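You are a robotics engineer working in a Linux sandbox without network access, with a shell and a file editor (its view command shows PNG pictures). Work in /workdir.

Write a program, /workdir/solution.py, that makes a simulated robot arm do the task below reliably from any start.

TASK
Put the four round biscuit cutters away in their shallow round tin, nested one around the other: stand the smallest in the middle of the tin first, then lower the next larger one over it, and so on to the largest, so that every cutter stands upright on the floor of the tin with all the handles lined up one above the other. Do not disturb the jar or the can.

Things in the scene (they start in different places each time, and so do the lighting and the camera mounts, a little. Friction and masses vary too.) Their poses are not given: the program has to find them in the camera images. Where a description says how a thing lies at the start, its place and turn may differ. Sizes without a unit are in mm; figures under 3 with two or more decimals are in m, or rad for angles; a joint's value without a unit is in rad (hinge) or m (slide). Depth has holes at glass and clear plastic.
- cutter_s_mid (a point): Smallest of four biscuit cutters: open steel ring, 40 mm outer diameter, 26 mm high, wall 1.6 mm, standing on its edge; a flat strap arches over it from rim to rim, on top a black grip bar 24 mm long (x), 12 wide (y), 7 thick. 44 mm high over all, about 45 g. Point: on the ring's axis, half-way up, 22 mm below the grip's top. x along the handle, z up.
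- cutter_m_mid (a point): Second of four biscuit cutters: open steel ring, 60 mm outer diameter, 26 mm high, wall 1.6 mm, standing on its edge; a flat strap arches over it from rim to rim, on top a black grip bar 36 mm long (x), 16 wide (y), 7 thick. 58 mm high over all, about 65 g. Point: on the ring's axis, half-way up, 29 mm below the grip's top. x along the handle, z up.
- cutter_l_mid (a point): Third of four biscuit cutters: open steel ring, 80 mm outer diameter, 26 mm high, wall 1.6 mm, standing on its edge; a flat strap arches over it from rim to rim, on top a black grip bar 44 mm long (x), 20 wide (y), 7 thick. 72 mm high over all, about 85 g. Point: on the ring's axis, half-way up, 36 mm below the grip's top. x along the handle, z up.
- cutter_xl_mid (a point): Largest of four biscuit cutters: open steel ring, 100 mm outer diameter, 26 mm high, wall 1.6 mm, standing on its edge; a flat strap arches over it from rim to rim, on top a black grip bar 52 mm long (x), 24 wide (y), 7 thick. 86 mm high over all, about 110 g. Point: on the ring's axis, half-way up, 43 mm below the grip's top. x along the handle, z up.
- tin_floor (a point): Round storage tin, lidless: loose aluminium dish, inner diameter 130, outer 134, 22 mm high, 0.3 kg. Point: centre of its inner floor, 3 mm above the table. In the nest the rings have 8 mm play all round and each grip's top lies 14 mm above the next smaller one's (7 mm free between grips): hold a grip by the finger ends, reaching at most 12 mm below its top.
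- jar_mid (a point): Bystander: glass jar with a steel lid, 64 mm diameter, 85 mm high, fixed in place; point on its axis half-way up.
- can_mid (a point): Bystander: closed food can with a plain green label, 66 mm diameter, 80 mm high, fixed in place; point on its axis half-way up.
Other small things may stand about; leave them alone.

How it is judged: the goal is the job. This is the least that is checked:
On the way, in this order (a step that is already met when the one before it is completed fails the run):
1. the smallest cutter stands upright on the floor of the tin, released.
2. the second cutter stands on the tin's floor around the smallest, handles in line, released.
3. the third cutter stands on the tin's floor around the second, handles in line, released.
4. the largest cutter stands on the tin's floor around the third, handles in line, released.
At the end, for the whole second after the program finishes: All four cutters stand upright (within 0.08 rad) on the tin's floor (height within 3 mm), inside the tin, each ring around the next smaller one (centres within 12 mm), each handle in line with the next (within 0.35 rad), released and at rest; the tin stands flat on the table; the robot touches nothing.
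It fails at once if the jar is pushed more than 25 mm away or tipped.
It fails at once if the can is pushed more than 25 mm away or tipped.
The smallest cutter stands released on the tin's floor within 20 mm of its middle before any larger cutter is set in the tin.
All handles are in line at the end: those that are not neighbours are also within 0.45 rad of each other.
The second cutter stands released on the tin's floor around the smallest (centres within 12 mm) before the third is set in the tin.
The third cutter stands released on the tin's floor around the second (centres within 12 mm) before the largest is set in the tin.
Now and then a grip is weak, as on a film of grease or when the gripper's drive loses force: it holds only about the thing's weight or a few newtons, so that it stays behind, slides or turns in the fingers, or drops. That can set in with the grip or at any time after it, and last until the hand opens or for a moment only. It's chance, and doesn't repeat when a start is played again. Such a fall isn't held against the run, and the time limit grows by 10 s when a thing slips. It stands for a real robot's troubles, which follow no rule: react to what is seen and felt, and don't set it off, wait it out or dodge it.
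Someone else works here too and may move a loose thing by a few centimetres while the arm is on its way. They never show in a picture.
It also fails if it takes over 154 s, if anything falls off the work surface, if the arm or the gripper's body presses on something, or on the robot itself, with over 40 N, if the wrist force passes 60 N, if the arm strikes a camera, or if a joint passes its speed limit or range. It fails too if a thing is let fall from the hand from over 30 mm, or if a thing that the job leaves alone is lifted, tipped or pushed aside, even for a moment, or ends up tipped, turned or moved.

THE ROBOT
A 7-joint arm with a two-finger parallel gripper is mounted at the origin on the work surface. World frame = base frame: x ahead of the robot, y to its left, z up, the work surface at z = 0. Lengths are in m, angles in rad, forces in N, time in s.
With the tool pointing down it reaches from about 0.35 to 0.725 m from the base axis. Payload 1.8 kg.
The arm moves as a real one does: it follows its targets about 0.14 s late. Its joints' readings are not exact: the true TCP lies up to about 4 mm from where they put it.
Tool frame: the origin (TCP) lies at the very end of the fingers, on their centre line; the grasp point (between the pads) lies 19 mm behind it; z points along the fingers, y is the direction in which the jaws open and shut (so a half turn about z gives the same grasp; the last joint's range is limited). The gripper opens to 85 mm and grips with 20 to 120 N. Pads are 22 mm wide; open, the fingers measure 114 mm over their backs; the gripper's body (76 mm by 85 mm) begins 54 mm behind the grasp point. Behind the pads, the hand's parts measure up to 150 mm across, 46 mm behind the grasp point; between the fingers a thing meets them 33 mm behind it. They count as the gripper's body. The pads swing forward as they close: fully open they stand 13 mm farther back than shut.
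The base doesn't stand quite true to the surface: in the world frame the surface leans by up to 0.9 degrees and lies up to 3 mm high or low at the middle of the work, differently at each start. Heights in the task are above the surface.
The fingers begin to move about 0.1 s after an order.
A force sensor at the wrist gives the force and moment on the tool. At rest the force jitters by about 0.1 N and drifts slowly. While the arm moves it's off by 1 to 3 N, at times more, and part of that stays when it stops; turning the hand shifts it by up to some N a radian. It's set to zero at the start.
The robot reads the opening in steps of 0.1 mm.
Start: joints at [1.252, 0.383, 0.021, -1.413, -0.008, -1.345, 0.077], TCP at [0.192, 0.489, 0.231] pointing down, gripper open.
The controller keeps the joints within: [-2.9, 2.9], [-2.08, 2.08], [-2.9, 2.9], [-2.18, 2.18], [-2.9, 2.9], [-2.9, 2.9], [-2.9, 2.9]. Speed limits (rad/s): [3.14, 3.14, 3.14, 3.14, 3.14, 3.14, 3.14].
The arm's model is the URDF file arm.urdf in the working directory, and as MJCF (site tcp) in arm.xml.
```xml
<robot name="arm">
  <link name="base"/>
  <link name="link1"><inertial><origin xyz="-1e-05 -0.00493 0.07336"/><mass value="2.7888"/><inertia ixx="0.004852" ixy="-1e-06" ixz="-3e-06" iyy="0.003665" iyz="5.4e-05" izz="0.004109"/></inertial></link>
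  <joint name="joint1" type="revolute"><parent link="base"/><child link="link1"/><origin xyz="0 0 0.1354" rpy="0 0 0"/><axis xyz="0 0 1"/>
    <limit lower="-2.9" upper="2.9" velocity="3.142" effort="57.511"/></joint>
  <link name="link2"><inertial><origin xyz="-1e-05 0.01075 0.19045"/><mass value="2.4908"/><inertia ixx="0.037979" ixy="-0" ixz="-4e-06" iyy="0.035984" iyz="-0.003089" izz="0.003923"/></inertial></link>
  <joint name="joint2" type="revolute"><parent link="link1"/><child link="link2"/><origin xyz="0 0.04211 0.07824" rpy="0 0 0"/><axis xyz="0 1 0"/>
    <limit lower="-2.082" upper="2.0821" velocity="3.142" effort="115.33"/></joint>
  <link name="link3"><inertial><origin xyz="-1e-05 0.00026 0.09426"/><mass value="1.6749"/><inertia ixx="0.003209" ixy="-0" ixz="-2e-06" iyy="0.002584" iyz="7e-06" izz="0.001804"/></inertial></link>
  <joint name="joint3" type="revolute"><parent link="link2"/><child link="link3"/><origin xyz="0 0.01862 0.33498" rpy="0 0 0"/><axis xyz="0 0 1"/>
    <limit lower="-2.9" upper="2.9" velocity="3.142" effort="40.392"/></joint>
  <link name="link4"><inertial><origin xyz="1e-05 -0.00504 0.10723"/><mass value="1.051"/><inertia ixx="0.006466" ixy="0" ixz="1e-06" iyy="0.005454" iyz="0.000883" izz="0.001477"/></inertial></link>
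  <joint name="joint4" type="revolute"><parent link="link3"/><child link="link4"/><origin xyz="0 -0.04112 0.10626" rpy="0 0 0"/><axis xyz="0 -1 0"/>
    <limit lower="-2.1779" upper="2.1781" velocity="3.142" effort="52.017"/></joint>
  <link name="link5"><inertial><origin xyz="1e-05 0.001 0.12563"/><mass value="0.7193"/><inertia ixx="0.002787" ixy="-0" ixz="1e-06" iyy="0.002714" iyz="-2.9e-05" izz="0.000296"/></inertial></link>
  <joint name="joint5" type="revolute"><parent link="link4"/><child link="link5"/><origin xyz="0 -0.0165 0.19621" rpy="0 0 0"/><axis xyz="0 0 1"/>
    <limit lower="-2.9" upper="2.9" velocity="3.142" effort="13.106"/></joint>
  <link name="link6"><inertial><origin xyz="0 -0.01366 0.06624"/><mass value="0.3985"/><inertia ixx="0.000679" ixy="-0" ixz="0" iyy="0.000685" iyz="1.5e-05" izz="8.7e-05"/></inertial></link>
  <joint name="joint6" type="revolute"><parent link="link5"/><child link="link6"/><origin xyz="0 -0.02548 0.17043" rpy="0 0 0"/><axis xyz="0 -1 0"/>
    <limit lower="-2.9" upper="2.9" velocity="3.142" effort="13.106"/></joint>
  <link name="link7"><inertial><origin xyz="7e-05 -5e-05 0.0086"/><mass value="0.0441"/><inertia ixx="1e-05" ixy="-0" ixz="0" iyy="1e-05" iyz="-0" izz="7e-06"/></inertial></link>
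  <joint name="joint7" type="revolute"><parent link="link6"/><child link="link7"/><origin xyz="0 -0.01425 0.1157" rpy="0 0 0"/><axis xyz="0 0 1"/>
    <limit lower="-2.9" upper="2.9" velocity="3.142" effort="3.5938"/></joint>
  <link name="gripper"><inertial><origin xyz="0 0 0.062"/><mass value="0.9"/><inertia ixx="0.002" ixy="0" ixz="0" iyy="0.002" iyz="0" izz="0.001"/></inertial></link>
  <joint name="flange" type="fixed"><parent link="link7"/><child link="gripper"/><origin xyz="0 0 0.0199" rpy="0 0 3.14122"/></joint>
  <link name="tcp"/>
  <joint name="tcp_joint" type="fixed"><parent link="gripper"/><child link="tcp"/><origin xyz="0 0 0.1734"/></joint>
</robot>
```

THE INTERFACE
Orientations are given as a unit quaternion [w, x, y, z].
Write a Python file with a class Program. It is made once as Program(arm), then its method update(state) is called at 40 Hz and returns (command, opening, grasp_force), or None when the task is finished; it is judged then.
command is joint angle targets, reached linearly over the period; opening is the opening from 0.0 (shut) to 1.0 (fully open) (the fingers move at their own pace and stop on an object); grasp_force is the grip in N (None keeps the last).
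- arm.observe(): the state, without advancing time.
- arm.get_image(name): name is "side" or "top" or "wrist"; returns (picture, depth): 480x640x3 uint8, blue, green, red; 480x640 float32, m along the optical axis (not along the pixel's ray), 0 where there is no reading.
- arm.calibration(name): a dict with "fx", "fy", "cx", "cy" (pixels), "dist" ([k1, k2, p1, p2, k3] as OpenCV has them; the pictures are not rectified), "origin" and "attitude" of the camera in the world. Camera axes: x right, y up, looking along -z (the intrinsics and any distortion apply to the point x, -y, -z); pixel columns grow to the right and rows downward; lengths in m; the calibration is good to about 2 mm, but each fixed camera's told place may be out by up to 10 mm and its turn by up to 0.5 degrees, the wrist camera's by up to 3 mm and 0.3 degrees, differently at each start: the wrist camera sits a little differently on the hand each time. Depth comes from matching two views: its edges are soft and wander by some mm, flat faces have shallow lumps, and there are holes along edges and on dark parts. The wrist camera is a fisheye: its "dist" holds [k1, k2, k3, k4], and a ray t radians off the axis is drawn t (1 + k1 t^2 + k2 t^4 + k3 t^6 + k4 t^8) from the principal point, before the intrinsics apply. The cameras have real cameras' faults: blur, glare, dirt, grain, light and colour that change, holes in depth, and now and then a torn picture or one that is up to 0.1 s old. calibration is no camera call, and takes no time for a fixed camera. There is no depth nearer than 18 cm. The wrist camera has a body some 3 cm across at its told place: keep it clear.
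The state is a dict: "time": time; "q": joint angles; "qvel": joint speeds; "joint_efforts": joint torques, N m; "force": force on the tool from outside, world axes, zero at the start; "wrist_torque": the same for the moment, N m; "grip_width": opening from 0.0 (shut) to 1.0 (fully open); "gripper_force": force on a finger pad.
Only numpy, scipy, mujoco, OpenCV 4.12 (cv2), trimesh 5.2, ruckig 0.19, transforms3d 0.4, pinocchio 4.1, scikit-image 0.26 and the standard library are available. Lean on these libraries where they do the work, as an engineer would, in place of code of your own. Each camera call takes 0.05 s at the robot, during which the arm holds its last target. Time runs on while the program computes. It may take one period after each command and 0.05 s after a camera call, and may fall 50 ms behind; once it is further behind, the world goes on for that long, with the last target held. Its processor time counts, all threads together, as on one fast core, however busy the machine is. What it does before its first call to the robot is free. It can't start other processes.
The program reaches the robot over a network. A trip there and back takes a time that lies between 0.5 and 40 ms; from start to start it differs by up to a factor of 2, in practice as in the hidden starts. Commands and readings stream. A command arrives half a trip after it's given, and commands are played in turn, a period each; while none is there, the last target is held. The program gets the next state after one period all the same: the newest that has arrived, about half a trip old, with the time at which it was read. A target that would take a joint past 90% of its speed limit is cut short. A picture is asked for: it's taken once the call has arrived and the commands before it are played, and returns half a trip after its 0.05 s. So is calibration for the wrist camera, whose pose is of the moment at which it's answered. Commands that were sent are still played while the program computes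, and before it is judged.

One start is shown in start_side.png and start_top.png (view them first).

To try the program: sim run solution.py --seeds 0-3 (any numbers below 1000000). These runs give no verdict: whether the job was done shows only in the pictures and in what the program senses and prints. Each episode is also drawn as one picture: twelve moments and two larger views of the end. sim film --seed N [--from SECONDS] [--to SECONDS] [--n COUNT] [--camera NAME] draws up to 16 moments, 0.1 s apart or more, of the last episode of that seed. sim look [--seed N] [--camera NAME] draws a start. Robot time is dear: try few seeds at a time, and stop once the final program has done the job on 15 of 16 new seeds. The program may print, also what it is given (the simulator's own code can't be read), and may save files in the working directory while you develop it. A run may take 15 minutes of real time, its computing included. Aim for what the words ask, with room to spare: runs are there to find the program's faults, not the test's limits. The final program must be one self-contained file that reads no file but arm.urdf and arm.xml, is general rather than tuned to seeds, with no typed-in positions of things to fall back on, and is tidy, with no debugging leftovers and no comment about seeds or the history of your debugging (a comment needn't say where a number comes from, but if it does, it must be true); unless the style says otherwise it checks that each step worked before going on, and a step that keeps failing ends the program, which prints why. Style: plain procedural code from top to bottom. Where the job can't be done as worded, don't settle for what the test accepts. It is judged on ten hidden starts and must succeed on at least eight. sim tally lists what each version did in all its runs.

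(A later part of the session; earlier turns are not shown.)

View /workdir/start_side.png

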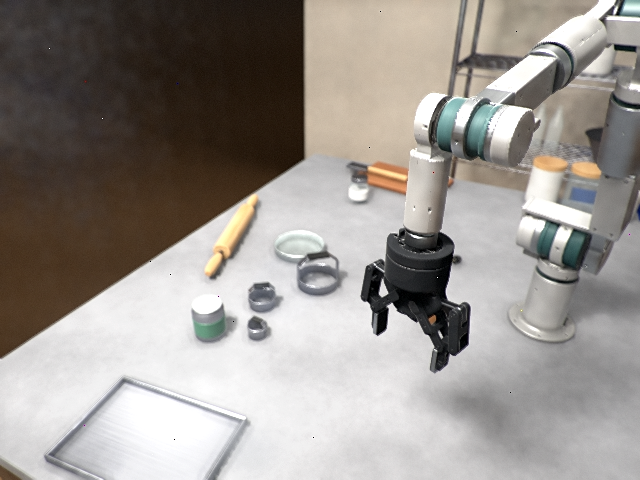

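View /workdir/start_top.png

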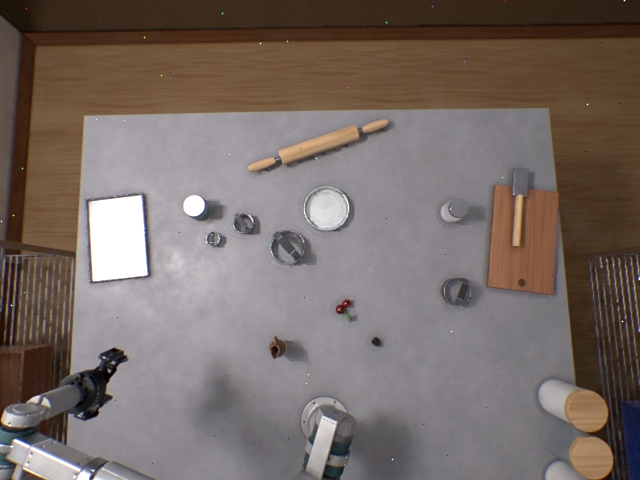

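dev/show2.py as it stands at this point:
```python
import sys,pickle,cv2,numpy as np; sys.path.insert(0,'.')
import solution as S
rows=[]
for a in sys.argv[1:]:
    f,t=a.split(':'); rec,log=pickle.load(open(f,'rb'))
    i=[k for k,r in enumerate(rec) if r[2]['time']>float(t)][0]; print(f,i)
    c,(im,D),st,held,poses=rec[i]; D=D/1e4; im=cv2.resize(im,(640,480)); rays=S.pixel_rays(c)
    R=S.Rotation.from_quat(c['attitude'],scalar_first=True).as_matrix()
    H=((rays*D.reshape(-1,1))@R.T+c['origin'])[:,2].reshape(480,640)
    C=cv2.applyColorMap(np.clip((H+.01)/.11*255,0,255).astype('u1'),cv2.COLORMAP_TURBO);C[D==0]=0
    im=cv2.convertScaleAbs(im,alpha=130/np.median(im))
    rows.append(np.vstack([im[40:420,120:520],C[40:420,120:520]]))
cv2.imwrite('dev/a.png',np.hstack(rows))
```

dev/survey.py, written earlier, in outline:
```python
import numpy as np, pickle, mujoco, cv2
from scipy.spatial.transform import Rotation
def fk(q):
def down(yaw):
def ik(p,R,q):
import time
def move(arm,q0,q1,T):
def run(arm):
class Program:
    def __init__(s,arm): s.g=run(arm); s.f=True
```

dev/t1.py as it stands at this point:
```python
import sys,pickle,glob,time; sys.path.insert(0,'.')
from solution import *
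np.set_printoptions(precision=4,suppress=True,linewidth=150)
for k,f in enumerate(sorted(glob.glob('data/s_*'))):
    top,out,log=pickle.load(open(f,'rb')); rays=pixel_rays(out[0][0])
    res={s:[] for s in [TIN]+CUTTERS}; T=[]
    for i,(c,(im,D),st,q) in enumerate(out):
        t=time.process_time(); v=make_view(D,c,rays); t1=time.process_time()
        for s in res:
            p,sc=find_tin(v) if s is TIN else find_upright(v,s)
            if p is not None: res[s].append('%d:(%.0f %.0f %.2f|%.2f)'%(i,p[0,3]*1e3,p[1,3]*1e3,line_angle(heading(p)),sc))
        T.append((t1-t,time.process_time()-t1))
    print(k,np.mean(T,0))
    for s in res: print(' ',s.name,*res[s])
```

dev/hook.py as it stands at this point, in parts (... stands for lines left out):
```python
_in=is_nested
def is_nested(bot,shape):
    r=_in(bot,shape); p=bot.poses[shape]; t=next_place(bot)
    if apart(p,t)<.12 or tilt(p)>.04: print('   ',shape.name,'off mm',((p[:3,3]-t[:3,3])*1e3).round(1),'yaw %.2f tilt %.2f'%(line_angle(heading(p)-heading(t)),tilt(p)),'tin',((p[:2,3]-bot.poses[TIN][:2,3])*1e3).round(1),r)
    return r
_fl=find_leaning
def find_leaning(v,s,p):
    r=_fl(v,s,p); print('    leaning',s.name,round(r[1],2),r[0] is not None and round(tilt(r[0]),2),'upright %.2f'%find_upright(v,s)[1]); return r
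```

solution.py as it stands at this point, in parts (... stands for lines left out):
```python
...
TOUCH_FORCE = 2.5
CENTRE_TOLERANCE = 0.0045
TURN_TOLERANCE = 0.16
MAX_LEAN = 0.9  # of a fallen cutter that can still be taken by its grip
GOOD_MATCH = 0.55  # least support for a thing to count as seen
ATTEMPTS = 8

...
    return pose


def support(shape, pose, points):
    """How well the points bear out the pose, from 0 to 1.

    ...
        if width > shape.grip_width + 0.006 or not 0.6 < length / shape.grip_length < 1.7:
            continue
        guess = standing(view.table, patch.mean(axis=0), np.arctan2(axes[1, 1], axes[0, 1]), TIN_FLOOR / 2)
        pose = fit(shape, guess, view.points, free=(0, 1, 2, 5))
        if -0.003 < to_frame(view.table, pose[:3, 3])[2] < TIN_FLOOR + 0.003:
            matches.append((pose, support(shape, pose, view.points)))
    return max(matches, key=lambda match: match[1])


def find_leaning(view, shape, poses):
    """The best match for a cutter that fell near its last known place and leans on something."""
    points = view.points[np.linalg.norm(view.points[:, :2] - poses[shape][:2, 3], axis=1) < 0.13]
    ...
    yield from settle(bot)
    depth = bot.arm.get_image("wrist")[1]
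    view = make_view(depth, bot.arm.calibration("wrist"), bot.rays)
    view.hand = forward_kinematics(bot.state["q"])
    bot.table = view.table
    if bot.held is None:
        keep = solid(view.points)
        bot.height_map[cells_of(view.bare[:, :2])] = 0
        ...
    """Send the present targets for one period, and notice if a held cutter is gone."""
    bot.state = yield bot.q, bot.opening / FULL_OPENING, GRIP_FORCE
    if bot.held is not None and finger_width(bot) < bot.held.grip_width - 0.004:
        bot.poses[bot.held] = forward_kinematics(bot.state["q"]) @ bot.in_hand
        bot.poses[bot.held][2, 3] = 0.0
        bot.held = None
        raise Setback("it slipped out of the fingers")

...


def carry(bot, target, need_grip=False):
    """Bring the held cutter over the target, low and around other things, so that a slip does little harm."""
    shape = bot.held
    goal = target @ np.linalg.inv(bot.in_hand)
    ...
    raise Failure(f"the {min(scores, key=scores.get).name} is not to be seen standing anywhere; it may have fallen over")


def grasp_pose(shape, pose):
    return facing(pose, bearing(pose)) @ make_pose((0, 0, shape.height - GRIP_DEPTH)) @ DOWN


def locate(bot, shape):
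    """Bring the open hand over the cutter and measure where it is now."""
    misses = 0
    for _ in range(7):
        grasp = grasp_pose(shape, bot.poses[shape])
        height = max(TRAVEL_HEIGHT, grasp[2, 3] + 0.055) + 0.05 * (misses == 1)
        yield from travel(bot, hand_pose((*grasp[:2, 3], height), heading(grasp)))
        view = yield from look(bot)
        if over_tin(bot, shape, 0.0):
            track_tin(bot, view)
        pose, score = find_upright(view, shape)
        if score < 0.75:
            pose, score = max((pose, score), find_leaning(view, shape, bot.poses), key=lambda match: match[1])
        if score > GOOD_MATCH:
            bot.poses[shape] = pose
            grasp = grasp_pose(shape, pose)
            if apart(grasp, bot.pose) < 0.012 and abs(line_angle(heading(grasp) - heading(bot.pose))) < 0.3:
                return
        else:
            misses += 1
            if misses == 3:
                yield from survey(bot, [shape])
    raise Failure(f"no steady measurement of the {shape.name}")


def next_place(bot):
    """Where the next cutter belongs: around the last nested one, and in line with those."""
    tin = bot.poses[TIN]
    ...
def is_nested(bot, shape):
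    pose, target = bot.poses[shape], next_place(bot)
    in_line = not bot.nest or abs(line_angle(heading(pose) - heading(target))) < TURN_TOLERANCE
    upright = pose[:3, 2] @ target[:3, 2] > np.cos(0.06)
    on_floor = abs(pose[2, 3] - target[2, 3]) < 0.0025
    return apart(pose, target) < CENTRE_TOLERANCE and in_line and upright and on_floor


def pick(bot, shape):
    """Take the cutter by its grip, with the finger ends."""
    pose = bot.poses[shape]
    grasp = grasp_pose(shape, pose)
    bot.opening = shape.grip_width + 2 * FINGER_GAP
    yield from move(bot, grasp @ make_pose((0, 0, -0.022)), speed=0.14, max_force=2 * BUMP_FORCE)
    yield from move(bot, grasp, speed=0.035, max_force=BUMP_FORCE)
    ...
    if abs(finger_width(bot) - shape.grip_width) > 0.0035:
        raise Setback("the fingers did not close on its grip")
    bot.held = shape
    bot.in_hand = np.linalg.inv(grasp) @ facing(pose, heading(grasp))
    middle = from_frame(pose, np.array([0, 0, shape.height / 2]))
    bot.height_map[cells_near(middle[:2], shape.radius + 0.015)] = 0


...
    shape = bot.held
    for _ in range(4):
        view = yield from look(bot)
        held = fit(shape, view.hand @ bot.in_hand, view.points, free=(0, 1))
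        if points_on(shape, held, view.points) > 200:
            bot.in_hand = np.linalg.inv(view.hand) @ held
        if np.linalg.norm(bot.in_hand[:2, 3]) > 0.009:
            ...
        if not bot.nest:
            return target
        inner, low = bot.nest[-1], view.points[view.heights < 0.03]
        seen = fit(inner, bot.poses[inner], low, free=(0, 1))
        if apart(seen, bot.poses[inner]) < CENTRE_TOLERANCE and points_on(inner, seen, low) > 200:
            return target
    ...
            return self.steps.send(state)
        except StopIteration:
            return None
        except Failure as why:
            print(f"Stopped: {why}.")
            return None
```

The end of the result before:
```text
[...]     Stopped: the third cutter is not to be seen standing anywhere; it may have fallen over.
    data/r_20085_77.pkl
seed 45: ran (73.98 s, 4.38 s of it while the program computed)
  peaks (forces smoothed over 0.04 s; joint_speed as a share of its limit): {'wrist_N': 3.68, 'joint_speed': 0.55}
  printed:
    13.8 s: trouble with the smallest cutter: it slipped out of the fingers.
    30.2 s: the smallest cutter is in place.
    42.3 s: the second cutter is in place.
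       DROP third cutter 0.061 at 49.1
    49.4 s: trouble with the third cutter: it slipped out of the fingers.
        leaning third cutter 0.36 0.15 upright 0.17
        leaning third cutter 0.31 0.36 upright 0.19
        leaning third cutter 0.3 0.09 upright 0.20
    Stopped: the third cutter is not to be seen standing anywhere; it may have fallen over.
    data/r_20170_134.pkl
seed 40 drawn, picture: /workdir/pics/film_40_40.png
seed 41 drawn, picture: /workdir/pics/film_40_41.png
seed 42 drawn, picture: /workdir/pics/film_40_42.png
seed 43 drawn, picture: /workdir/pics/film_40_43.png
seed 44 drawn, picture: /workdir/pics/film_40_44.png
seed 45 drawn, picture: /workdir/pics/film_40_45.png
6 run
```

```bash
cd /workdir; python dev/show2.py data/r_19911_991.pkl:45.2 data/r_19948_750.pkl:62 data/r_19894_3.pkl:33.1 data/r_20085_77.pkl:41.4 data/r_20170_134.pkl:49.4
```

View /workdir/dev/a.png

```text
data/r_19911_991.pkl 11
data/r_19948_750.pkl 16
data/r_19894_3.pkl 8
data/r_20085_77.pkl 11
data/r_20170_134.pkl 12
```

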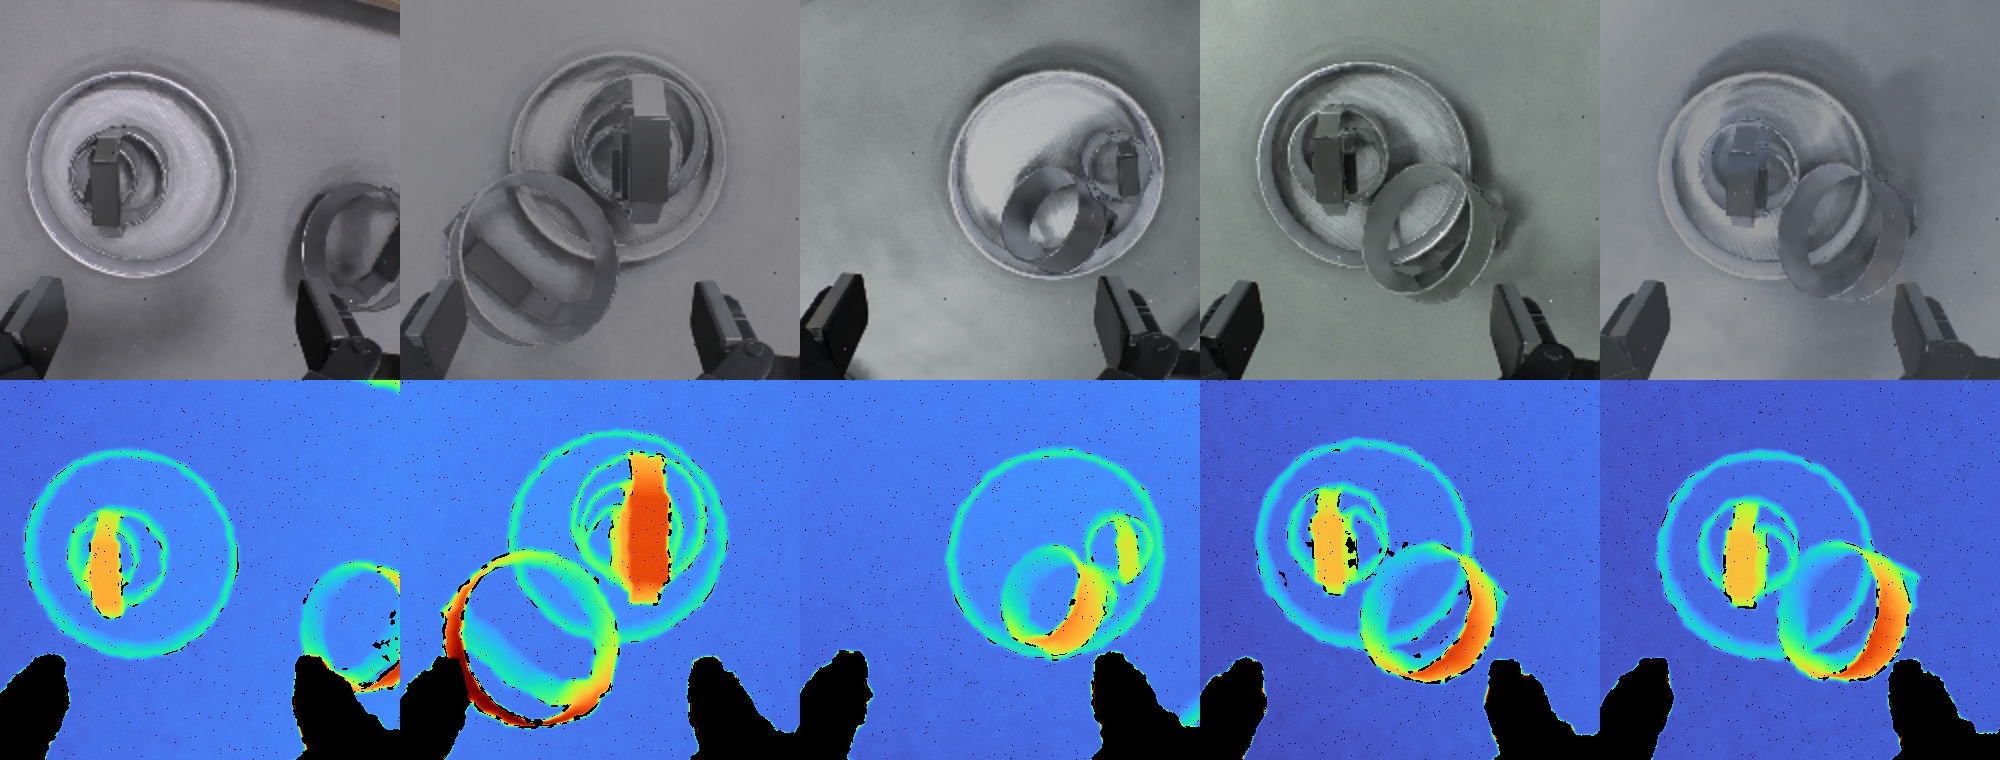

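```bash
cd /workdir; python - <<'E'
s=open('solution.py').read()
def rep(a,b):
    global s
    assert s.count(a)==1,a
    s=s.replace(a,b)
def cut(a,b):
    global s
    s=s[:s.index(a)]+s[s.index(b):]
cut('def find_leaning','def solid')
cut('def tilt(','def apart')
rep("MAX_LEAN = 0.9  # of a fallen cutter that can still be taken by its grip\n","")
rep('''        if score < 0.75:
            pose, score = max((pose, score), find_leaning(view, shape, bot.poses), key=lambda match: match[1])
''','')
rep('''    upright = pose[:3, 2] @ target[:3, 2] > np.cos(0.06)
''','')
rep(" and upright and"," and")
rep('''def grasp_pose(shape, pose):
    return facing(pose, bearing(pose)) @ make_pose((0, 0, shape.height - GRIP_DEPTH)) @ DOWN


''','')
a=s.index('def locate'); b=s.index('def next_place')
s=s[:a]+'''def locate(bot, shape):
    """Bring the open hand over the cutter and measure where it stands now.

    If it is not there, look from higher up, and then search the whole table.
    """
    misses = 0
    for _ in range(7):
        pose = facing(bot.poses[shape], bearing(bot.poses[shape]))
        height = max(TRAVEL_HEIGHT, pose[2, 3] + shape.height + 0.047) + (0.05 if misses == 1 else 0)
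        yield from travel(bot, hand_pose((*pose[:2, 3], height), heading(pose)))
        view = yield from look(bot)
        if over_tin(bot, shape, 0.0):
            track_tin(bot, view)
        pose, score = find_upright(view, shape)
        if score > GOOD_MATCH:
            bot.poses[shape] = pose
            if apart(pose, bot.pose) < 0.012 and abs(line_angle(heading(pose) - heading(bot.pose))) < 0.3:
                return
        else:
            misses += 1
            if misses == 3:
                yield from survey(bot, [shape])
    raise Failure(f"no steady measurement of the {shape.name}")


'''+s[b:]
rep('''    pose = bot.poses[shape]
    grasp = grasp_pose(shape, pose)
''','''    pose = facing(bot.poses[shape], heading(bot.pose))
    grasp = pose @ make_pose((0, 0, shape.height - GRIP_DEPTH)) @ DOWN
''')
rep('''np.linalg.inv(grasp) @ facing(pose, heading(grasp))
    middle = from_frame(pose, np.array([0, 0, shape.height / 2]))
    bot.height_map[cells_near(middle[:2], shape''','''np.linalg.inv(grasp) @ pose
    bot.height_map[cells_near(pose[:2, 3], shape''')
rep('''        bot.poses[bot.held] = forward_kinematics(bot.state["q"]) @ bot.in_hand
        bot.poses[bot.held][2, 3] = 0.0
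''','''        hand = forward_kinematics(bot.state["q"])
        bot.poses[bot.held] = standing(bot.table, hand[:2, 3], heading(hand))
''')
rep("except Failure as why:","except (Failure, Setback) as why:")
rep('''so that a slip does little harm."""''','''so that a slip does little harm."""''')
a=s.index('def fit('); b=s.index('def support')
s=s[:a]+'''def fit(shape, pose, points, free=(0, 1)):
    """Move the shape onto the points. `free` picks among its x, y, z and its turn about z."""
    def moved(values):
        change = np.zeros(4)
        change[list(free)] = values
        return pose @ make_pose(change[:3], (0, 0, change[3] / shape.radius))

    for scale in (0.004, 0.0015):
        near = points[around(shape, pose, points, 0.004 + 2 * scale)]
        near = near[::len(near) // 1200 + 1]
        if len(near) < 30:
            break
        result = least_squares(lambda values: surface_distance(shape, to_frame(moved(values), near)),
                               np.zeros(len(free)), loss="cauchy", f_scale=scale, x_scale=0.002,
                               ftol=1e-4, max_nfev=20)
        pose = moved(result.x)
    return pose


'''+s[b:]
rep("free=(0, 1, 2, 5)","free=(0, 1, 2, 3)")
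s=s.replace(", free=(0, 1))\n",")\n")
open('solution.py','w').write(s)
h=open('dev/hook.py').read()
h=h[:h.index('_fl=find_leaning')].replace(" or tilt(p)>.04","").replace("'yaw %.2f tilt %.2f'%(line_angle(heading(p)-heading(t)),tilt(p))","'yaw %.2f'%line_angle(heading(p)-heading(t))")
open('dev/hook.py','w').write(h)
E
cat solution.py; awk 'length>120' solution.py; python dev/t1.py 2>&1 | grep -i "tin\|error" | cut -c1-330
```

```text
"""Nest four biscuit cutters in their tin, smallest first, with the handles in line.

Everything is found by fitting shape models to the wrist camera's depth picture.
The job is written as generators: each `yield` is one control period.
Poses are 4x4 matrices in the world frame. A cutter's or the tin's frame lies at the
middle of its underside, with z up and x along the handle.
"""
from collections import namedtuple
from types import SimpleNamespace

import cv2
import mujoco
import numpy as np
import ruckig
from scipy import ndimage
from scipy.optimize import least_squares
from scipy.spatial import cKDTree
from scipy.spatial.transform import Rotation
from skimage.graph import route_through_array

# The things. A radius is that of the middle of the wall.
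Shape = namedtuple("Shape", "name radius wall_height height grip_length grip_width")
CUTTERS = [
    Shape("smallest cutter", 0.0192, 0.026, 0.044, 0.024, 0.012),
    Shape("second cutter", 0.0292, 0.026, 0.058, 0.036, 0.016),
    Shape("third cutter", 0.0392, 0.026, 0.072, 0.044, 0.020),
    Shape("largest cutter", 0.0492, 0.026, 0.086, 0.052, 0.024),
]
TIN = Shape("tin", 0.066, 0.022, 0.022, 0.0, 0.0)
TIN_FLOOR = 0.003
SHOULDER = 0.735  # share of a cutter's height at which its strap bends inward

# The robot.
PERIOD = 0.025
FULL_OPENING = 0.085
JOINT_LIMITS = np.array([2.9, 2.08, 2.9, 2.18, 2.9, 2.9, 2.9]) - 0.01
REACH = (0.33, 0.78)  # where things are looked for
EASY_REACH = (0.37, 0.73)  # where they are carried
DOWN = np.diag([1.0, -1.0, -1.0, 1.0])
MODEL = mujoco.MjModel.from_xml_path("arm.xml")
DATA = mujoco.MjData(MODEL)

# The way of working.
GRIP_FORCE = 40.0
WEAK_GRIP = 10.0
GRIP_DEPTH = 0.008  # finger ends below the grip's top
FINGER_GAP = 0.013  # beside the grip, on each side, before closing and after letting go
TRAVEL_HEIGHT = 0.13  # of the empty hand: above everything on the table
CARRY_HEIGHT = 0.025  # of a carried ring over the bare table
CLEARANCE = 0.018  # of a carried ring over other things
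BUMP_FORCE = 7.0
TOUCH_FORCE = 2.5
CENTRE_TOLERANCE = 0.0045
TURN_TOLERANCE = 0.16
GOOD_MATCH = 0.55  # least support for a thing to count as seen
ATTEMPTS = 8

# The height map of the table.
CELL = 0.004
MAP_CORNER = np.array([0.0, -0.76])
MAP_SIZE = (200, 380)


class Setback(Exception):
    """This attempt at a cutter went wrong; another may work."""


class Failure(Exception):
    """The job cannot go on."""


# ---------------------------------------------------------------- geometry

def make_pose(position=(0, 0, 0), rotvec=(0, 0, 0)):
    pose = np.eye(4)
    pose[:3, :3] = cv2.Rodrigues(np.array(rotvec, float))[0]
    pose[:3, 3] = position
    return pose


def shifted(pose, x=0.0, y=0.0, z=0.0):
    """The pose moved along the world's axes."""
    return make_pose((x, y, z)) @ pose


def to_frame(pose, points):
    return (points - pose[:3, 3]) @ pose[:3, :3]


def from_frame(pose, points):
    return points @ pose[:3, :3].T + pose[:3, 3]


def heading(pose):
    return np.arctan2(pose[1, 0], pose[0, 0])


def bearing(pose):
    return np.arctan2(pose[1, 3], pose[0, 3])


def apart(a, b):
    return np.linalg.norm(a[:2, 3] - b[:2, 3])


def line_angle(angle):
    """An angle between two lines, which are the same after a half turn."""
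    return (angle + np.pi / 2) % np.pi - np.pi / 2


def facing(pose, direction):
    """The pose, or its half turn about z, whichever has x nearer to the direction."""
    if np.cos(heading(pose) - direction) >= 0:
        return pose
    return pose @ make_pose(rotvec=(0, 0, np.pi))


def distances_along(path):
    return np.r_[0, np.cumsum(np.linalg.norm(np.diff(path, axis=0), axis=1))]


def hand_pose(position, yaw):
    return make_pose(position, (0, 0, yaw)) @ DOWN


def forward_kinematics(q):
    DATA.qpos[:] = q
    mujoco.mj_kinematics(MODEL, DATA)
    pose = make_pose(DATA.site("tcp").xpos)
    pose[:3, :3] = DATA.site("tcp").xmat.reshape(3, 3)
    return pose


def inverse_kinematics(pose, q):
    """Joint angles near q for the pose; the spare joint 3 is eased towards zero."""
    jacobian = np.zeros((7, 7))
    jacobian[6, 2] = 1.0
    spare = 0.95 * q[2]
    for _ in range(10):
        now = forward_kinematics(q)
        turn = Rotation.from_matrix(pose[:3, :3] @ now[:3, :3].T).as_rotvec()
        error = np.r_[pose[:3, 3] - now[:3, 3], turn, spare - q[2]]
        if np.abs(error).max() < 1e-5:
            break
        mujoco.mj_comPos(MODEL, DATA)
        mujoco.mj_jacSite(MODEL, DATA, jacobian[:3], jacobian[3:6], MODEL.site("tcp").id)
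        change = np.linalg.solve(jacobian.T @ jacobian + 1e-4 * np.eye(7), jacobian.T @ error)
        q = np.clip(q + change, -JOINT_LIMITS, JOINT_LIMITS)
    if np.linalg.norm(error[:3]) > 0.005:
        raise Failure(f"the arm cannot reach {pose[:3, 3].round(3)}")
    return q


# ---------------------------------------------------------------- shape models

def handle_outline(shape):
    """Corners (x, z) of half a handle, from the rim up to the middle of the grip."""
    return np.array([[shape.radius, shape.wall_height], [shape.radius, SHOULDER * shape.height],
                     [shape.grip_length / 2 - 0.001, shape.height], [0.0, shape.height]])


def surface_distance(shape, points):
    """Distance from points in the shape's frame to its wall or handle."""
    x, y, z = points.T
    distance = np.hypot(np.hypot(x, y) - shape.radius, z - np.clip(z, 0, shape.wall_height))
    if shape is not TIN:
        beside = np.maximum(np.abs(y) - shape.grip_width / 2 + 0.001, 0) ** 2
        corners = handle_outline(shape)
        for start, (dx, dz) in zip(corners, np.diff(corners, axis=0)):
            u, v = np.abs(x) - start[0], z - start[1]
            along = np.clip((u * dx + v * dz) / (dx * dx + dz * dz), 0, 1)
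            distance = np.minimum(distance, np.sqrt((u - along * dx) ** 2 + (v - along * dz) ** 2 + beside))
    return distance


def around(shape, pose, points, margin):
    """Which points lie within the margin of the cylinder that holds the shape."""
    x, y, z = to_frame(pose, points).T
    return (np.hypot(x, y) < shape.radius + margin) & (z > -margin) & (z < shape.height + margin)


def fit(shape, pose, points, free=(0, 1)):
    """Move the shape onto the points. `free` picks among its x, y, z and its turn about z."""
    def moved(values):
        change = np.zeros(4)
        change[list(free)] = values
        return pose @ make_pose(change[:3], (0, 0, change[3] / shape.radius))

    for scale in (0.004, 0.0015):
        near = points[around(shape, pose, points, 0.004 + 2 * scale)]
        near = near[::len(near) // 1200 + 1]
        if len(near) < 30:
            break
        result = least_squares(lambda values: surface_distance(shape, to_frame(moved(values), near)),
                               np.zeros(len(free)), loss="cauchy", f_scale=scale, x_scale=0.002,
                               ftol=1e-4, max_nfev=20)
        pose = moved(result.x)
    return pose


def support(shape, pose, points):
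    """How well the points bear out the pose, from 0 to 1.

    There must be points all round the wall and all along the handle, and nothing else at the grip's level.
    """
    local = to_frame(pose, points[around(shape, pose, points, 0.008)])
    if len(local) < 30:
        return 0.0
    on_wall = local[(np.abs(np.hypot(local[:, 0], local[:, 1]) - shape.radius) < 0.003)
                    & (local[:, 2] < shape.wall_height + 0.002)]
    sectors = np.histogram(np.arctan2(on_wall[:, 1], on_wall[:, 0]), 24, (-np.pi, np.pi))[0]
    wall = np.mean(sectors >= 2)
    if shape is TIN:
        return wall
    corners = handle_outline(shape)[::-1][:3]
    x = np.linspace(-0.85, 0.85, 15) * shape.radius
    spine = np.c_[x, np.zeros_like(x), np.interp(np.abs(x), *corners.T)]
    gaps = cKDTree(local).query(spine)[0]
    handle = np.mean(np.clip(2 - gaps / 0.002, 0, 1))
    top = local[local[:, 2] > shape.height - 0.01]
    top_on_handle = np.sum(surface_distance(shape, top) < 0.0025) / max(len(top), 1)
    return wall * handle * np.interp(top_on_handle, (0.4, 0.7), (0, 1))


# ---------------------------------------------------------------- seeing

def pixel_rays(calibration):
    """For each pixel of the fisheye picture, the point at unit depth in the camera's frame."""
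    c = calibration
    matrix = np.array([[c["fx"], 0, c["cx"]], [0, c["fy"], c["cy"]], [0, 0, 1]])
    pixels = np.dstack(np.meshgrid(np.arange(640.0), np.arange(480.0)))
    flat = cv2.fisheye.undistortPoints(pixels.reshape(-1, 1, 2), matrix, np.asarray(c["dist"]))
    x, y = flat.reshape(-1, 2).T
    return np.c_[x, -y, -np.ones_like(x)]


def make_view(depth, calibration, rays):
    """The table's frame, the points on it, and those that stand out from it with their heights."""
    camera = make_pose(calibration["origin"])
    camera[:3, :3] = Rotation.from_quat(calibration["attitude"], scalar_first=True).as_matrix()
    blind = cv2.morphologyEx((depth == 0).astype(np.uint8), cv2.MORPH_OPEN, np.ones((9, 9), np.uint8))
    valid = ((depth > 0) & (cv2.dilate(blind, np.ones((7, 7), np.uint8)) == 0)).ravel()
    points = from_frame(camera, rays[valid] * depth.reshape(-1, 1)[valid])

    sample = points[::40]
    plane = np.zeros(3)
    terms = np.c_[sample[:, :2], np.ones(len(sample))]
    for band in (0.015, 0.006, 0.003, 0.0015, 0.0015):
        flat = np.abs(sample[:, 2] - terms @ plane) < band
        plane = np.linalg.lstsq(terms[flat], sample[flat, 2], rcond=None)[0]
    table = make_pose((0, 0, plane[2]), (plane[1], -plane[0], 0))
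    heights = points[:, 2] - points[:, :2] @ plane[:2] - plane[2]
    raised = heights > 0.008
    return SimpleNamespace(table=table, bare=points[np.abs(heights) < 0.001][::3],
                           points=points[raised], heights=heights[raised])


def standing(table, xy, yaw=0.0, height=0.0):
    """The pose of something upright at the given place and height above the table."""
    pose = table @ make_pose((xy[0], xy[1], height), (0, 0, yaw))
    pose[:2, 3] = xy
    return pose


def cells_of(xy):
    return tuple(np.clip(np.round((xy - MAP_CORNER) / CELL), 0, np.array(MAP_SIZE) - 1).astype(int).T)


def cell_centres():
    return MAP_CORNER + CELL * np.dstack(np.indices(MAP_SIZE))


def cells_near(xy, radius):
    return np.linalg.norm(cell_centres() - xy, axis=2) < radius


def within(reach):
    return cells_near((0, 0), reach[1]) & ~cells_near((0, 0), reach[0])


def occupied(points):
    grid = np.zeros(MAP_SIZE, bool)
    grid[cells_of(points[:, :2])] = True
    return grid


def find_tin(view):
    """The best match for the tin's wall: a low ring with nothing just inside or outside it."""
    low = view.points[view.heights < TIN.height + 0.003]
    span = np.arange(-22, 23) * CELL
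    off = np.hypot(*np.meshgrid(span, span)) - TIN.radius
    wall, beside = np.abs(off) < 0.003, np.abs(np.abs(off) - 0.010) < 0.002
    votes = cv2.filter2D(occupied(low).astype(np.float32), -1, wall / wall.sum() - beside / beside.sum())
    peak = np.unravel_index(np.argmax(votes * within(REACH)), MAP_SIZE)
    if votes[peak] < 0.15:
        return None, 0.0
    pose = fit(TIN, standing(view.table, cell_centres()[peak]), low)
    return pose, support(TIN, pose, low)


def find_upright(view, shape):
    """The best match for a cutter that stands on the table or on the tin's floor."""
    top = view.points[np.abs(view.heights - shape.height - TIN_FLOOR / 2) < 0.005]
    labels, count = ndimage.label(occupied(top) & within(REACH), np.ones((3, 3)))
    label_of = labels[cells_of(top[:, :2])]
    matches = [(None, 0.0)]
    for label in range(1, count + 1):
        patch = top[label_of == label, :2]
        if len(patch) < 25:
            continue
        spread, axes = np.linalg.eigh(np.cov(patch.T))
        width, length = np.sqrt(12 * np.abs(spread))
        if width > shape.grip_width + 0.006 or not 0.6 < length / shape.grip_length < 1.7:
            continue
        guess = standing(view.table, patch.mean(axis=0), np.arctan2(axes[1, 1], axes[0, 1]), TIN_FLOOR / 2)
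        pose = fit(shape, guess, view.points, free=(0, 1, 2, 3))
        if -0.003 < to_frame(view.table, pose[:3, 3])[2] < TIN_FLOOR + 0.003:
            matches.append((pose, support(shape, pose, view.points)))
    return max(matches, key=lambda match: match[1])


def solid(points):
    """Which points have company, unlike the scattered ones that depth edges leave in mid-air."""
    voxels = np.floor(points / CELL).astype(np.int64) @ (1 << 24, 1 << 12, 1)
    _, voxel_of, counts = np.unique(voxels, return_inverse=True, return_counts=True)
    return counts[voxel_of] >= 5


def points_on(shape, pose, points):
    return np.sum(surface_distance(shape, to_frame(pose, points)) < 0.003)


def look(bot):
    """Let the arm come to rest, take a wrist picture, and bring the height map up to date."""
    yield from settle(bot)
    depth = bot.arm.get_image("wrist")[1]
    view = make_view(depth, bot.arm.calibration("wrist"), bot.rays)
    view.hand = forward_kinematics(bot.state["q"])
    bot.table = view.table
    if bot.held is None:
        keep = solid(view.points)
        bot.height_map[cells_of(view.bare[:, :2])] = 0
        np.maximum.at(bot.height_map, cells_of(view.points[keep, :2]), view.heights[keep])
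    return view


def track_tin(bot, view):
    """Measure the tin again; the cutters nested in it are taken to have moved with it."""
    pose, score = find_tin(view)
    if score < GOOD_MATCH or apart(pose, bot.poses[TIN]) > 0.09:
        return False
    shift = pose[:3, 3] - bot.poses[TIN][:3, 3]
    for shape in bot.nest:
        bot.poses[shape] = shifted(bot.poses[shape], *shift)
    bot.poses[TIN] = pose
    return True


# ---------------------------------------------------------------- moving

def tick(bot):
    """Send the present targets for one period, and notice if a held cutter is gone."""
    bot.state = yield bot.q, bot.opening / FULL_OPENING, GRIP_FORCE
    if bot.held is not None and finger_width(bot) < bot.held.grip_width - 0.004:
        hand = forward_kinematics(bot.state["q"])
        bot.poses[bot.held] = standing(bot.table, hand[:2, 3], heading(hand))
        bot.held = None
        raise Setback("it slipped out of the fingers")


def finger_width(bot):
    return bot.state["grip_width"] * FULL_OPENING


def wait(bot, seconds):
    for _ in range(round(seconds / PERIOD)):
        yield from tick(bot)


def settle(bot):
    """Wait until the hand has stayed put for 0.2 s, or for 1.2 s at most."""
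    track = []
    while len(track) < 48:
        yield from tick(bot)
        track.append(forward_kinematics(bot.state["q"])[:3, 3])
        if len(track) >= 12 and np.ptp(track[-8:], axis=0).max() < 0.0006:
            break


def over_tin(bot, shape, margin):
    """Whether a cutter under the hand would overlap the tin, widened by the margin."""
    return apart(bot.pose, bot.poses[TIN]) < TIN.radius + shape.radius + margin


def progress(length, angle, speed):
    """The share of a move that is done after each period, with limited speed, acceleration and jerk."""
    limits = np.minimum(np.array([speed, 0.9, 4.0]) / max(length, 1e-4), np.array([1.8, 4.0, 20.0]) / max(angle, 1e-3))
    order, trajectory = ruckig.InputParameter(1), ruckig.Trajectory(1)
    order.current_position, order.target_position = [0.0], [1.0]
    order.max_velocity, order.max_acceleration, order.max_jerk = limits[:, None].tolist()
    ruckig.Ruckig(1).calculate(order, trajectory)
    times = np.linspace(0, trajectory.duration, int(trajectory.duration / PERIOD) + 2)[1:]
    return [trajectory.at_time(time)[0][0] for time in times]


def follow(bot, path, goal, speed, max_force=25.0, need_grip=False):
    """Take the hand smoothly along a path of points while it turns to the goal's attitude.

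    The attitude is blended relative to the arm's bearing, which keeps the last joint in range.
    With `need_grip`, a grip that is felt to be weak stops the move, unless it is already over the tin.
    """
    def relative_turn(pose):
        return Rotation.from_matrix((make_pose(rotvec=(0, 0, -bearing(pose))) @ pose @ DOWN)[:3, :3]).as_rotvec()

    first, last = relative_turn(bot.pose), relative_turn(goal)
    along = distances_along(path)
    force = bot.state["force"].copy()
    for share in progress(along[-1], np.linalg.norm(last - first), speed):
        position = [np.interp(share * along[-1], along, axis) for axis in path.T]
        bot.pose = (make_pose(position, (0, 0, np.arctan2(position[1], position[0])))
                    @ make_pose(rotvec=first + share * (last - first)) @ DOWN)
        bot.q = inverse_kinematics(bot.pose, bot.q)
        yield from tick(bot)
        if np.linalg.norm(bot.state["force"] - force) > max_force:
            hold_here(bot)
            raise Setback("the hand ran into something")
        if need_grip and bot.state["gripper_force"] < WEAK_GRIP and not over_tin(bot, bot.held, 0.005):
            raise Setback("the grip went weak")


def hold_here(bot):
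    """Take back the part of the commanded motion that the arm has not yet made."""
    bot.q = np.array(bot.state["q"])
    bot.pose = forward_kinematics(bot.q)


def move(bot, goal, speed, max_force=25.0):
    """Move the hand in a straight line."""
    yield from follow(bot, np.array([bot.pose[:3, 3], goal[:3, 3]]), goal, speed, max_force)


def travel(bot, goal):
    """Move the empty, open hand above everything, swinging around the base."""
    if bot.pose[2, 3] < TRAVEL_HEIGHT - 0.005:
        yield from move(bot, shifted(bot.pose, z=TRAVEL_HEIGHT - bot.pose[2, 3]), speed=0.12)
    bot.opening = FULL_OPENING
    ends = [(np.linalg.norm(pose[:2, 3]), bearing(pose), pose[2, 3]) for pose in (bot.pose, goal)]
    radius, angle, height = np.linspace(*ends, 100).T
    yield from follow(bot, np.c_[radius * np.cos(angle), radius * np.sin(angle), height], goal, 0.5)


def obstacles(bot):
    """Heights above the table: all that was seen, and the known things that are not in the hand."""
    heights = bot.height_map.copy()
    for shape, pose in bot.poses.items():
        if shape is not bot.held:
            cells = cells_near(pose[:2, 3], shape.radius)
            heights[cells] = np.maximum(heights[cells], shape.height + TIN_FLOOR)
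    return heights


def carry(bot, target, need_grip=False):
    """Bring the held cutter over the target, low and around other things, so that a slip does little harm."""
    shape = bot.held
    goal = target @ np.linalg.inv(bot.in_hand)
    size = 2 * round((max(shape.radius, 0.03) + 0.02) / CELL) + 1
    ceiling = cv2.dilate(obstacles(bot), cv2.getStructuringElement(cv2.MORPH_ELLIPSE, (size, size)))
    room = ndimage.distance_transform_edt(ceiling == 0) * CELL
    cost = 1 + 2 * np.exp(-room / 0.015) + 4 * (ceiling > 0) + 150 * ceiling + 50 * ~within(EASY_REACH)
    ends = np.array([bot.pose[:2, 3], goal[:2, 3]])
    cells = route_through_array(cost, cells_of(ends[0]), cells_of(ends[1]))[0]
    route = np.vstack([ends[[0] * 16], MAP_CORNER + CELL * np.array(cells), ends[[1] * 16]])
    route = ndimage.gaussian_filter1d(route, 4, axis=0, mode="nearest")

    table_level = bot.table[2, 3] + route @ bot.table[2, :2]
    needed = np.maximum(ceiling[cells_of(route)] + CLEARANCE, CARRY_HEIGHT) + table_level + bot.in_hand[2, 3]
    along = distances_along(route)
    height = np.max(needed - 0.8 * np.abs(along[:, None] - along), axis=1)
    height = ndimage.gaussian_filter1d(ndimage.maximum_filter1d(height, 5), 3, mode="nearest")
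    yield from move(bot, hand_pose((*ends[0], height[0]), heading(bot.pose)), speed=0.06)
    speed = 0.32 * np.sqrt(9.81 * shape.radius)  # a narrower ring tips more easily if it lands on the move
    yield from follow(bot, np.c_[route, height], goal, speed, need_grip=need_grip)


def set_fingers(bot, opening):
    """Order an opening and wait until the fingers have stopped."""
    bot.opening = opening
    widths = []
    while len(widths) < 80:
        yield from tick(bot)
        widths.append(finger_width(bot))
        if len(widths) >= 12 and np.ptp(widths[-5:]) < 0.0003:
            break


# ---------------------------------------------------------------- the job

def survey(bot, shapes):
    """Sweep the camera over the work area until all the shapes have been seen."""
    scores = dict.fromkeys(shapes, 0.0)
    for radius, angles in ((0.56, (0.72, 0.24, -0.24, -0.72)), (0.45, (-0.9, -0.45, 0.0, 0.45, 0.9))):
        for angle in angles:
            yield from travel(bot, hand_pose((radius * np.cos(angle), radius * np.sin(angle), 0.28), angle))
            view = yield from look(bot)
            for shape in shapes:
                pose, score = find_tin(view) if shape is TIN else find_upright(view, shape)
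                if score > scores[shape]:
                    bot.poses[shape], scores[shape] = pose, score
        if min(scores.values()) > GOOD_MATCH:
            return
    raise Failure(f"the {min(scores, key=scores.get).name} is not to be seen standing anywhere; it may have fallen over")


def locate(bot, shape):
    """Bring the open hand over the cutter and measure where it stands now.

    If it is not there, look from higher up, and then search the whole table.
    """
    misses = 0
    for _ in range(7):
        pose = facing(bot.poses[shape], bearing(bot.poses[shape]))
        height = max(TRAVEL_HEIGHT, pose[2, 3] + shape.height + 0.047) + (0.05 if misses == 1 else 0)
        yield from travel(bot, hand_pose((*pose[:2, 3], height), heading(pose)))
        view = yield from look(bot)
        if over_tin(bot, shape, 0.0):
            track_tin(bot, view)
        pose, score = find_upright(view, shape)
        if score > GOOD_MATCH:
            bot.poses[shape] = pose
            if apart(pose, bot.pose) < 0.012 and abs(line_angle(heading(pose) - heading(bot.pose))) < 0.3:
                return
        else:
            misses += 1
            if misses == 3:
                yield from survey(bot, [shape])
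    raise Failure(f"no steady measurement of the {shape.name}")


def next_place(bot):
    """Where the next cutter belongs: around the last nested one, and in line with those."""
    tin = bot.poses[TIN]
    centre, yaw = tin[:2, 3], bearing(tin)
    if bot.nest:
        inner = bot.poses[bot.nest[-1]][:2, 3]
        centre = inner + np.clip(centre - inner, -0.001, 0.001)
        first = heading(facing(bot.poses[bot.nest[0]], yaw))
        yaw = first + np.mean([line_angle(heading(bot.poses[shape]) - first) for shape in bot.nest])
    return standing(bot.table, centre, yaw, TIN_FLOOR)


def is_nested(bot, shape):
    pose, target = bot.poses[shape], next_place(bot)
    in_line = not bot.nest or abs(line_angle(heading(pose) - heading(target))) < TURN_TOLERANCE
    on_floor = abs(pose[2, 3] - target[2, 3]) < 0.0025
    return apart(pose, target) < CENTRE_TOLERANCE and in_line and on_floor


def pick(bot, shape):
    """Take the cutter by its grip, with the finger ends."""
    pose = facing(bot.poses[shape], heading(bot.pose))
    grasp = pose @ make_pose((0, 0, shape.height - GRIP_DEPTH)) @ DOWN
    bot.opening = shape.grip_width + 2 * FINGER_GAP
    yield from move(bot, grasp @ make_pose((0, 0, -0.022)), speed=0.14, max_force=2 * BUMP_FORCE)
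    yield from move(bot, grasp, speed=0.035, max_force=BUMP_FORCE)
    yield from settle(bot)
    yield from set_fingers(bot, 0.0)
    if abs(finger_width(bot) - shape.grip_width) > 0.0035:
        raise Setback("the fingers did not close on its grip")
    bot.held = shape
    bot.in_hand = np.linalg.inv(grasp) @ pose
    bot.height_map[cells_near(pose[:2, 3], shape.radius + 0.015)] = 0


def line_up(bot):
    """Hover over the nest until one picture shows the held ring above its place; return that place."""
    shape = bot.held
    for _ in range(4):
        view = yield from look(bot)
        held = fit(shape, view.hand @ bot.in_hand, view.points)
        if points_on(shape, held, view.points) > 200:
            bot.in_hand = np.linalg.inv(view.hand) @ held
        if np.linalg.norm(bot.in_hand[:2, 3]) > 0.009:
            raise Setback("it sits askew in the fingers")
        if not track_tin(bot, view):
            continue
        target = next_place(bot)
        if apart(held, target) > 0.008:
            yield from carry(bot, target)
            continue
        if not bot.nest:
            return target
        inner, low = bot.nest[-1], view.points[view.heights < 0.03]
        seen = fit(inner, bot.poses[inner], low)
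        if apart(seen, bot.poses[inner]) < CENTRE_TOLERANCE and points_on(inner, seen, low) > 200:
            return target
    raise Setback("the tin or the nest is not as it was left")


def set_down(bot, target):
    """Lower the held cutter straight onto the target, feel for the floor, and let go."""
    shape = bot.held
    goal = target @ np.linalg.inv(bot.in_hand)
    yield from move(bot, shifted(goal, z=bot.pose[2, 3] - goal[2, 3]), speed=0.05)
    yield from move(bot, shifted(goal, z=0.007), speed=0.05, max_force=BUMP_FORCE)
    yield from settle(bot)
    force = bot.state["force"][2]
    while bot.state["force"][2] - force < TOUCH_FORCE and bot.pose[2, 3] > goal[2, 3] - 0.0045:
        bot.pose = shifted(bot.pose, z=-0.008 * PERIOD)
        bot.q = inverse_kinematics(bot.pose, bot.q)
        yield from tick(bot)
    hold_here(bot)
    bot.held = None
    bot.poses[shape] = target
    yield from set_fingers(bot, shape.grip_width + 2 * FINGER_GAP)


def set_aside(bot):
    """Stand the held cutter on the nearest roomy patch of bare table."""
    room = ndimage.distance_transform_edt(obstacles(bot) == 0) * CELL
    shortfall = np.maximum(bot.held.radius + 0.05 - room, 0)
    cost = np.linalg.norm(cell_centres() - bot.pose[:2, 3], axis=2) + 20 * shortfall + 10 * ~within((0.42, 0.68))
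    spot = cell_centres()[np.unravel_index(np.argmin(cost), MAP_SIZE)]
    target = standing(bot.table, spot, np.arctan2(spot[1], spot[0]))
    yield from carry(bot, target)
    yield from set_down(bot, target)


def job(bot):
    """Work on the smallest cutter that is not yet nested; it counts once it is seen in its place."""
    yield from tick(bot)
    yield from survey(bot, [TIN] + CUTTERS)
    attempts = dict.fromkeys(CUTTERS, 0)
    troubled = False
    while len(bot.nest) < len(CUTTERS):
        shape = bot.held or CUTTERS[len(bot.nest)]
        try:
            if bot.held is None:
                yield from locate(bot, shape)
            # Trouble over the nest may have shifted it: clear the view, then check the last nested cutter again.
            nest_in_doubt = troubled and bot.nest and over_tin(bot, shape, -0.005)
            if bot.held is None and not nest_in_doubt and is_nested(bot, shape):
                print(f"{bot.state['time']:.1f} s: the {shape.name} is in place.")
                bot.nest.append(shape)
                troubled = False
                continue

            attempts[shape] += 1
            if attempts[shape] > ATTEMPTS:
                raise Failure(f"the {shape.name} is not in place after {ATTEMPTS} attempts")
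            if nest_in_doubt:
                if bot.held is None:
                    yield from pick(bot, shape)
                yield from set_aside(bot)
                bot.nest.pop()
            elif bot.held:
                yield from set_aside(bot)
            else:
                yield from pick(bot, shape)
                yield from carry(bot, next_place(bot), need_grip=True)
                target = yield from line_up(bot)
                yield from set_down(bot, target)
            troubled = False
        except Setback as why:
            print(f"{bot.state['time']:.1f} s: trouble with the {shape.name}: {why}.")
            troubled = True
            if bot.held is None:
                yield from set_fingers(bot, shape.grip_width + 2 * FINGER_GAP)


class Program:
    def __init__(self, arm):
        state = arm.observe()
        self.bot = SimpleNamespace(
            arm=arm, rays=pixel_rays(arm.calibration("wrist")), state=state,
            q=np.array(state["q"]), pose=forward_kinematics(state["q"]), opening=FULL_OPENING,  # the targets
            held=None, in_hand=None,  # the cutter in the fingers, and its pose in the tool's frame
            table=None, poses={}, nest=[], height_map=np.zeros(MAP_SIZE, np.float32))
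        self.steps = job(self.bot)
        next(self.steps)

    def update(self, state):
        try:
            return self.steps.send(state)
        except StopIteration:
            return None
        except (Failure, Setback) as why:
            print(f"Stopped: {why}.")
            return None
    raise Failure(f"the {min(scores, key=scores.get).name} is not to be seen standing anywhere; it may have fallen over")
  tin 0:(445 35 -0.00|0.62) 1:(447 35 -0.00|1.00) 2:(448 34 -0.00|0.54) 3:(447 31 -0.00|0.50) 4:(447 32 -0.00|0.71) 5:(447 33 -0.00|0.96) 6:(447 35 -0.00|0.79) 7:(445 35 -0.00|0.42) 8:(446 35 -0.00|0.88) 9:(447 34 -0.00|1.00) 10:(447 32 -0.00|0.92) 11:(447 32 -0.00|0.88)
  tin 0:(573 71 -0.00|1.00) 1:(573 71 0.00|1.00) 2:(573 68 0.00|1.00) 3:(516 -159 -0.00|0.46) 4:(572 67 -0.00|0.83) 5:(573 69 -0.00|1.00) 6:(573 71 -0.00|1.00) 7:(573 72 -0.00|1.00) 8:(572 72 -0.00|1.00) 9:(573 70 -0.00|0.79) 10:(572 68 -0.00|1.00) 11:(521 -158 -0.00|0.46)
  tin 0:(419 414 -0.00|1.00) 1:(418 415 -0.00|0.67) 2:(708 -75 -0.00|0.46) 3:(581 -80 -0.00|0.42) 4:(470 -329 -0.00|0.21) 5:(703 -87 -0.00|0.42) 6:(417 413 -0.00|0.46) 7:(417 414 -0.00|1.00) 8:(417 413 -0.00|0.79) 9:(705 -68 -0.00|0.29) 10:(486 -342 -0.00|0.21) 11:(574 -82 -0.00|0.29)
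  tin 0:(544 219 -0.00|0.46) 1:(524 -401 -0.00|0.67) 2:(525 -400 -0.00|1.00) 3:(523 -401 -0.00|1.00) 4:(524 -402 -0.00|0.58) 5:(537 258 -0.00|0.33) 6:(539 260 -0.00|0.46) 7:(546 223 -0.00|0.38) 8:(561 249 -0.00|0.38) 9:(538 257 -0.00|0.58) 11:(522 -403 -0.00|0.50)
```

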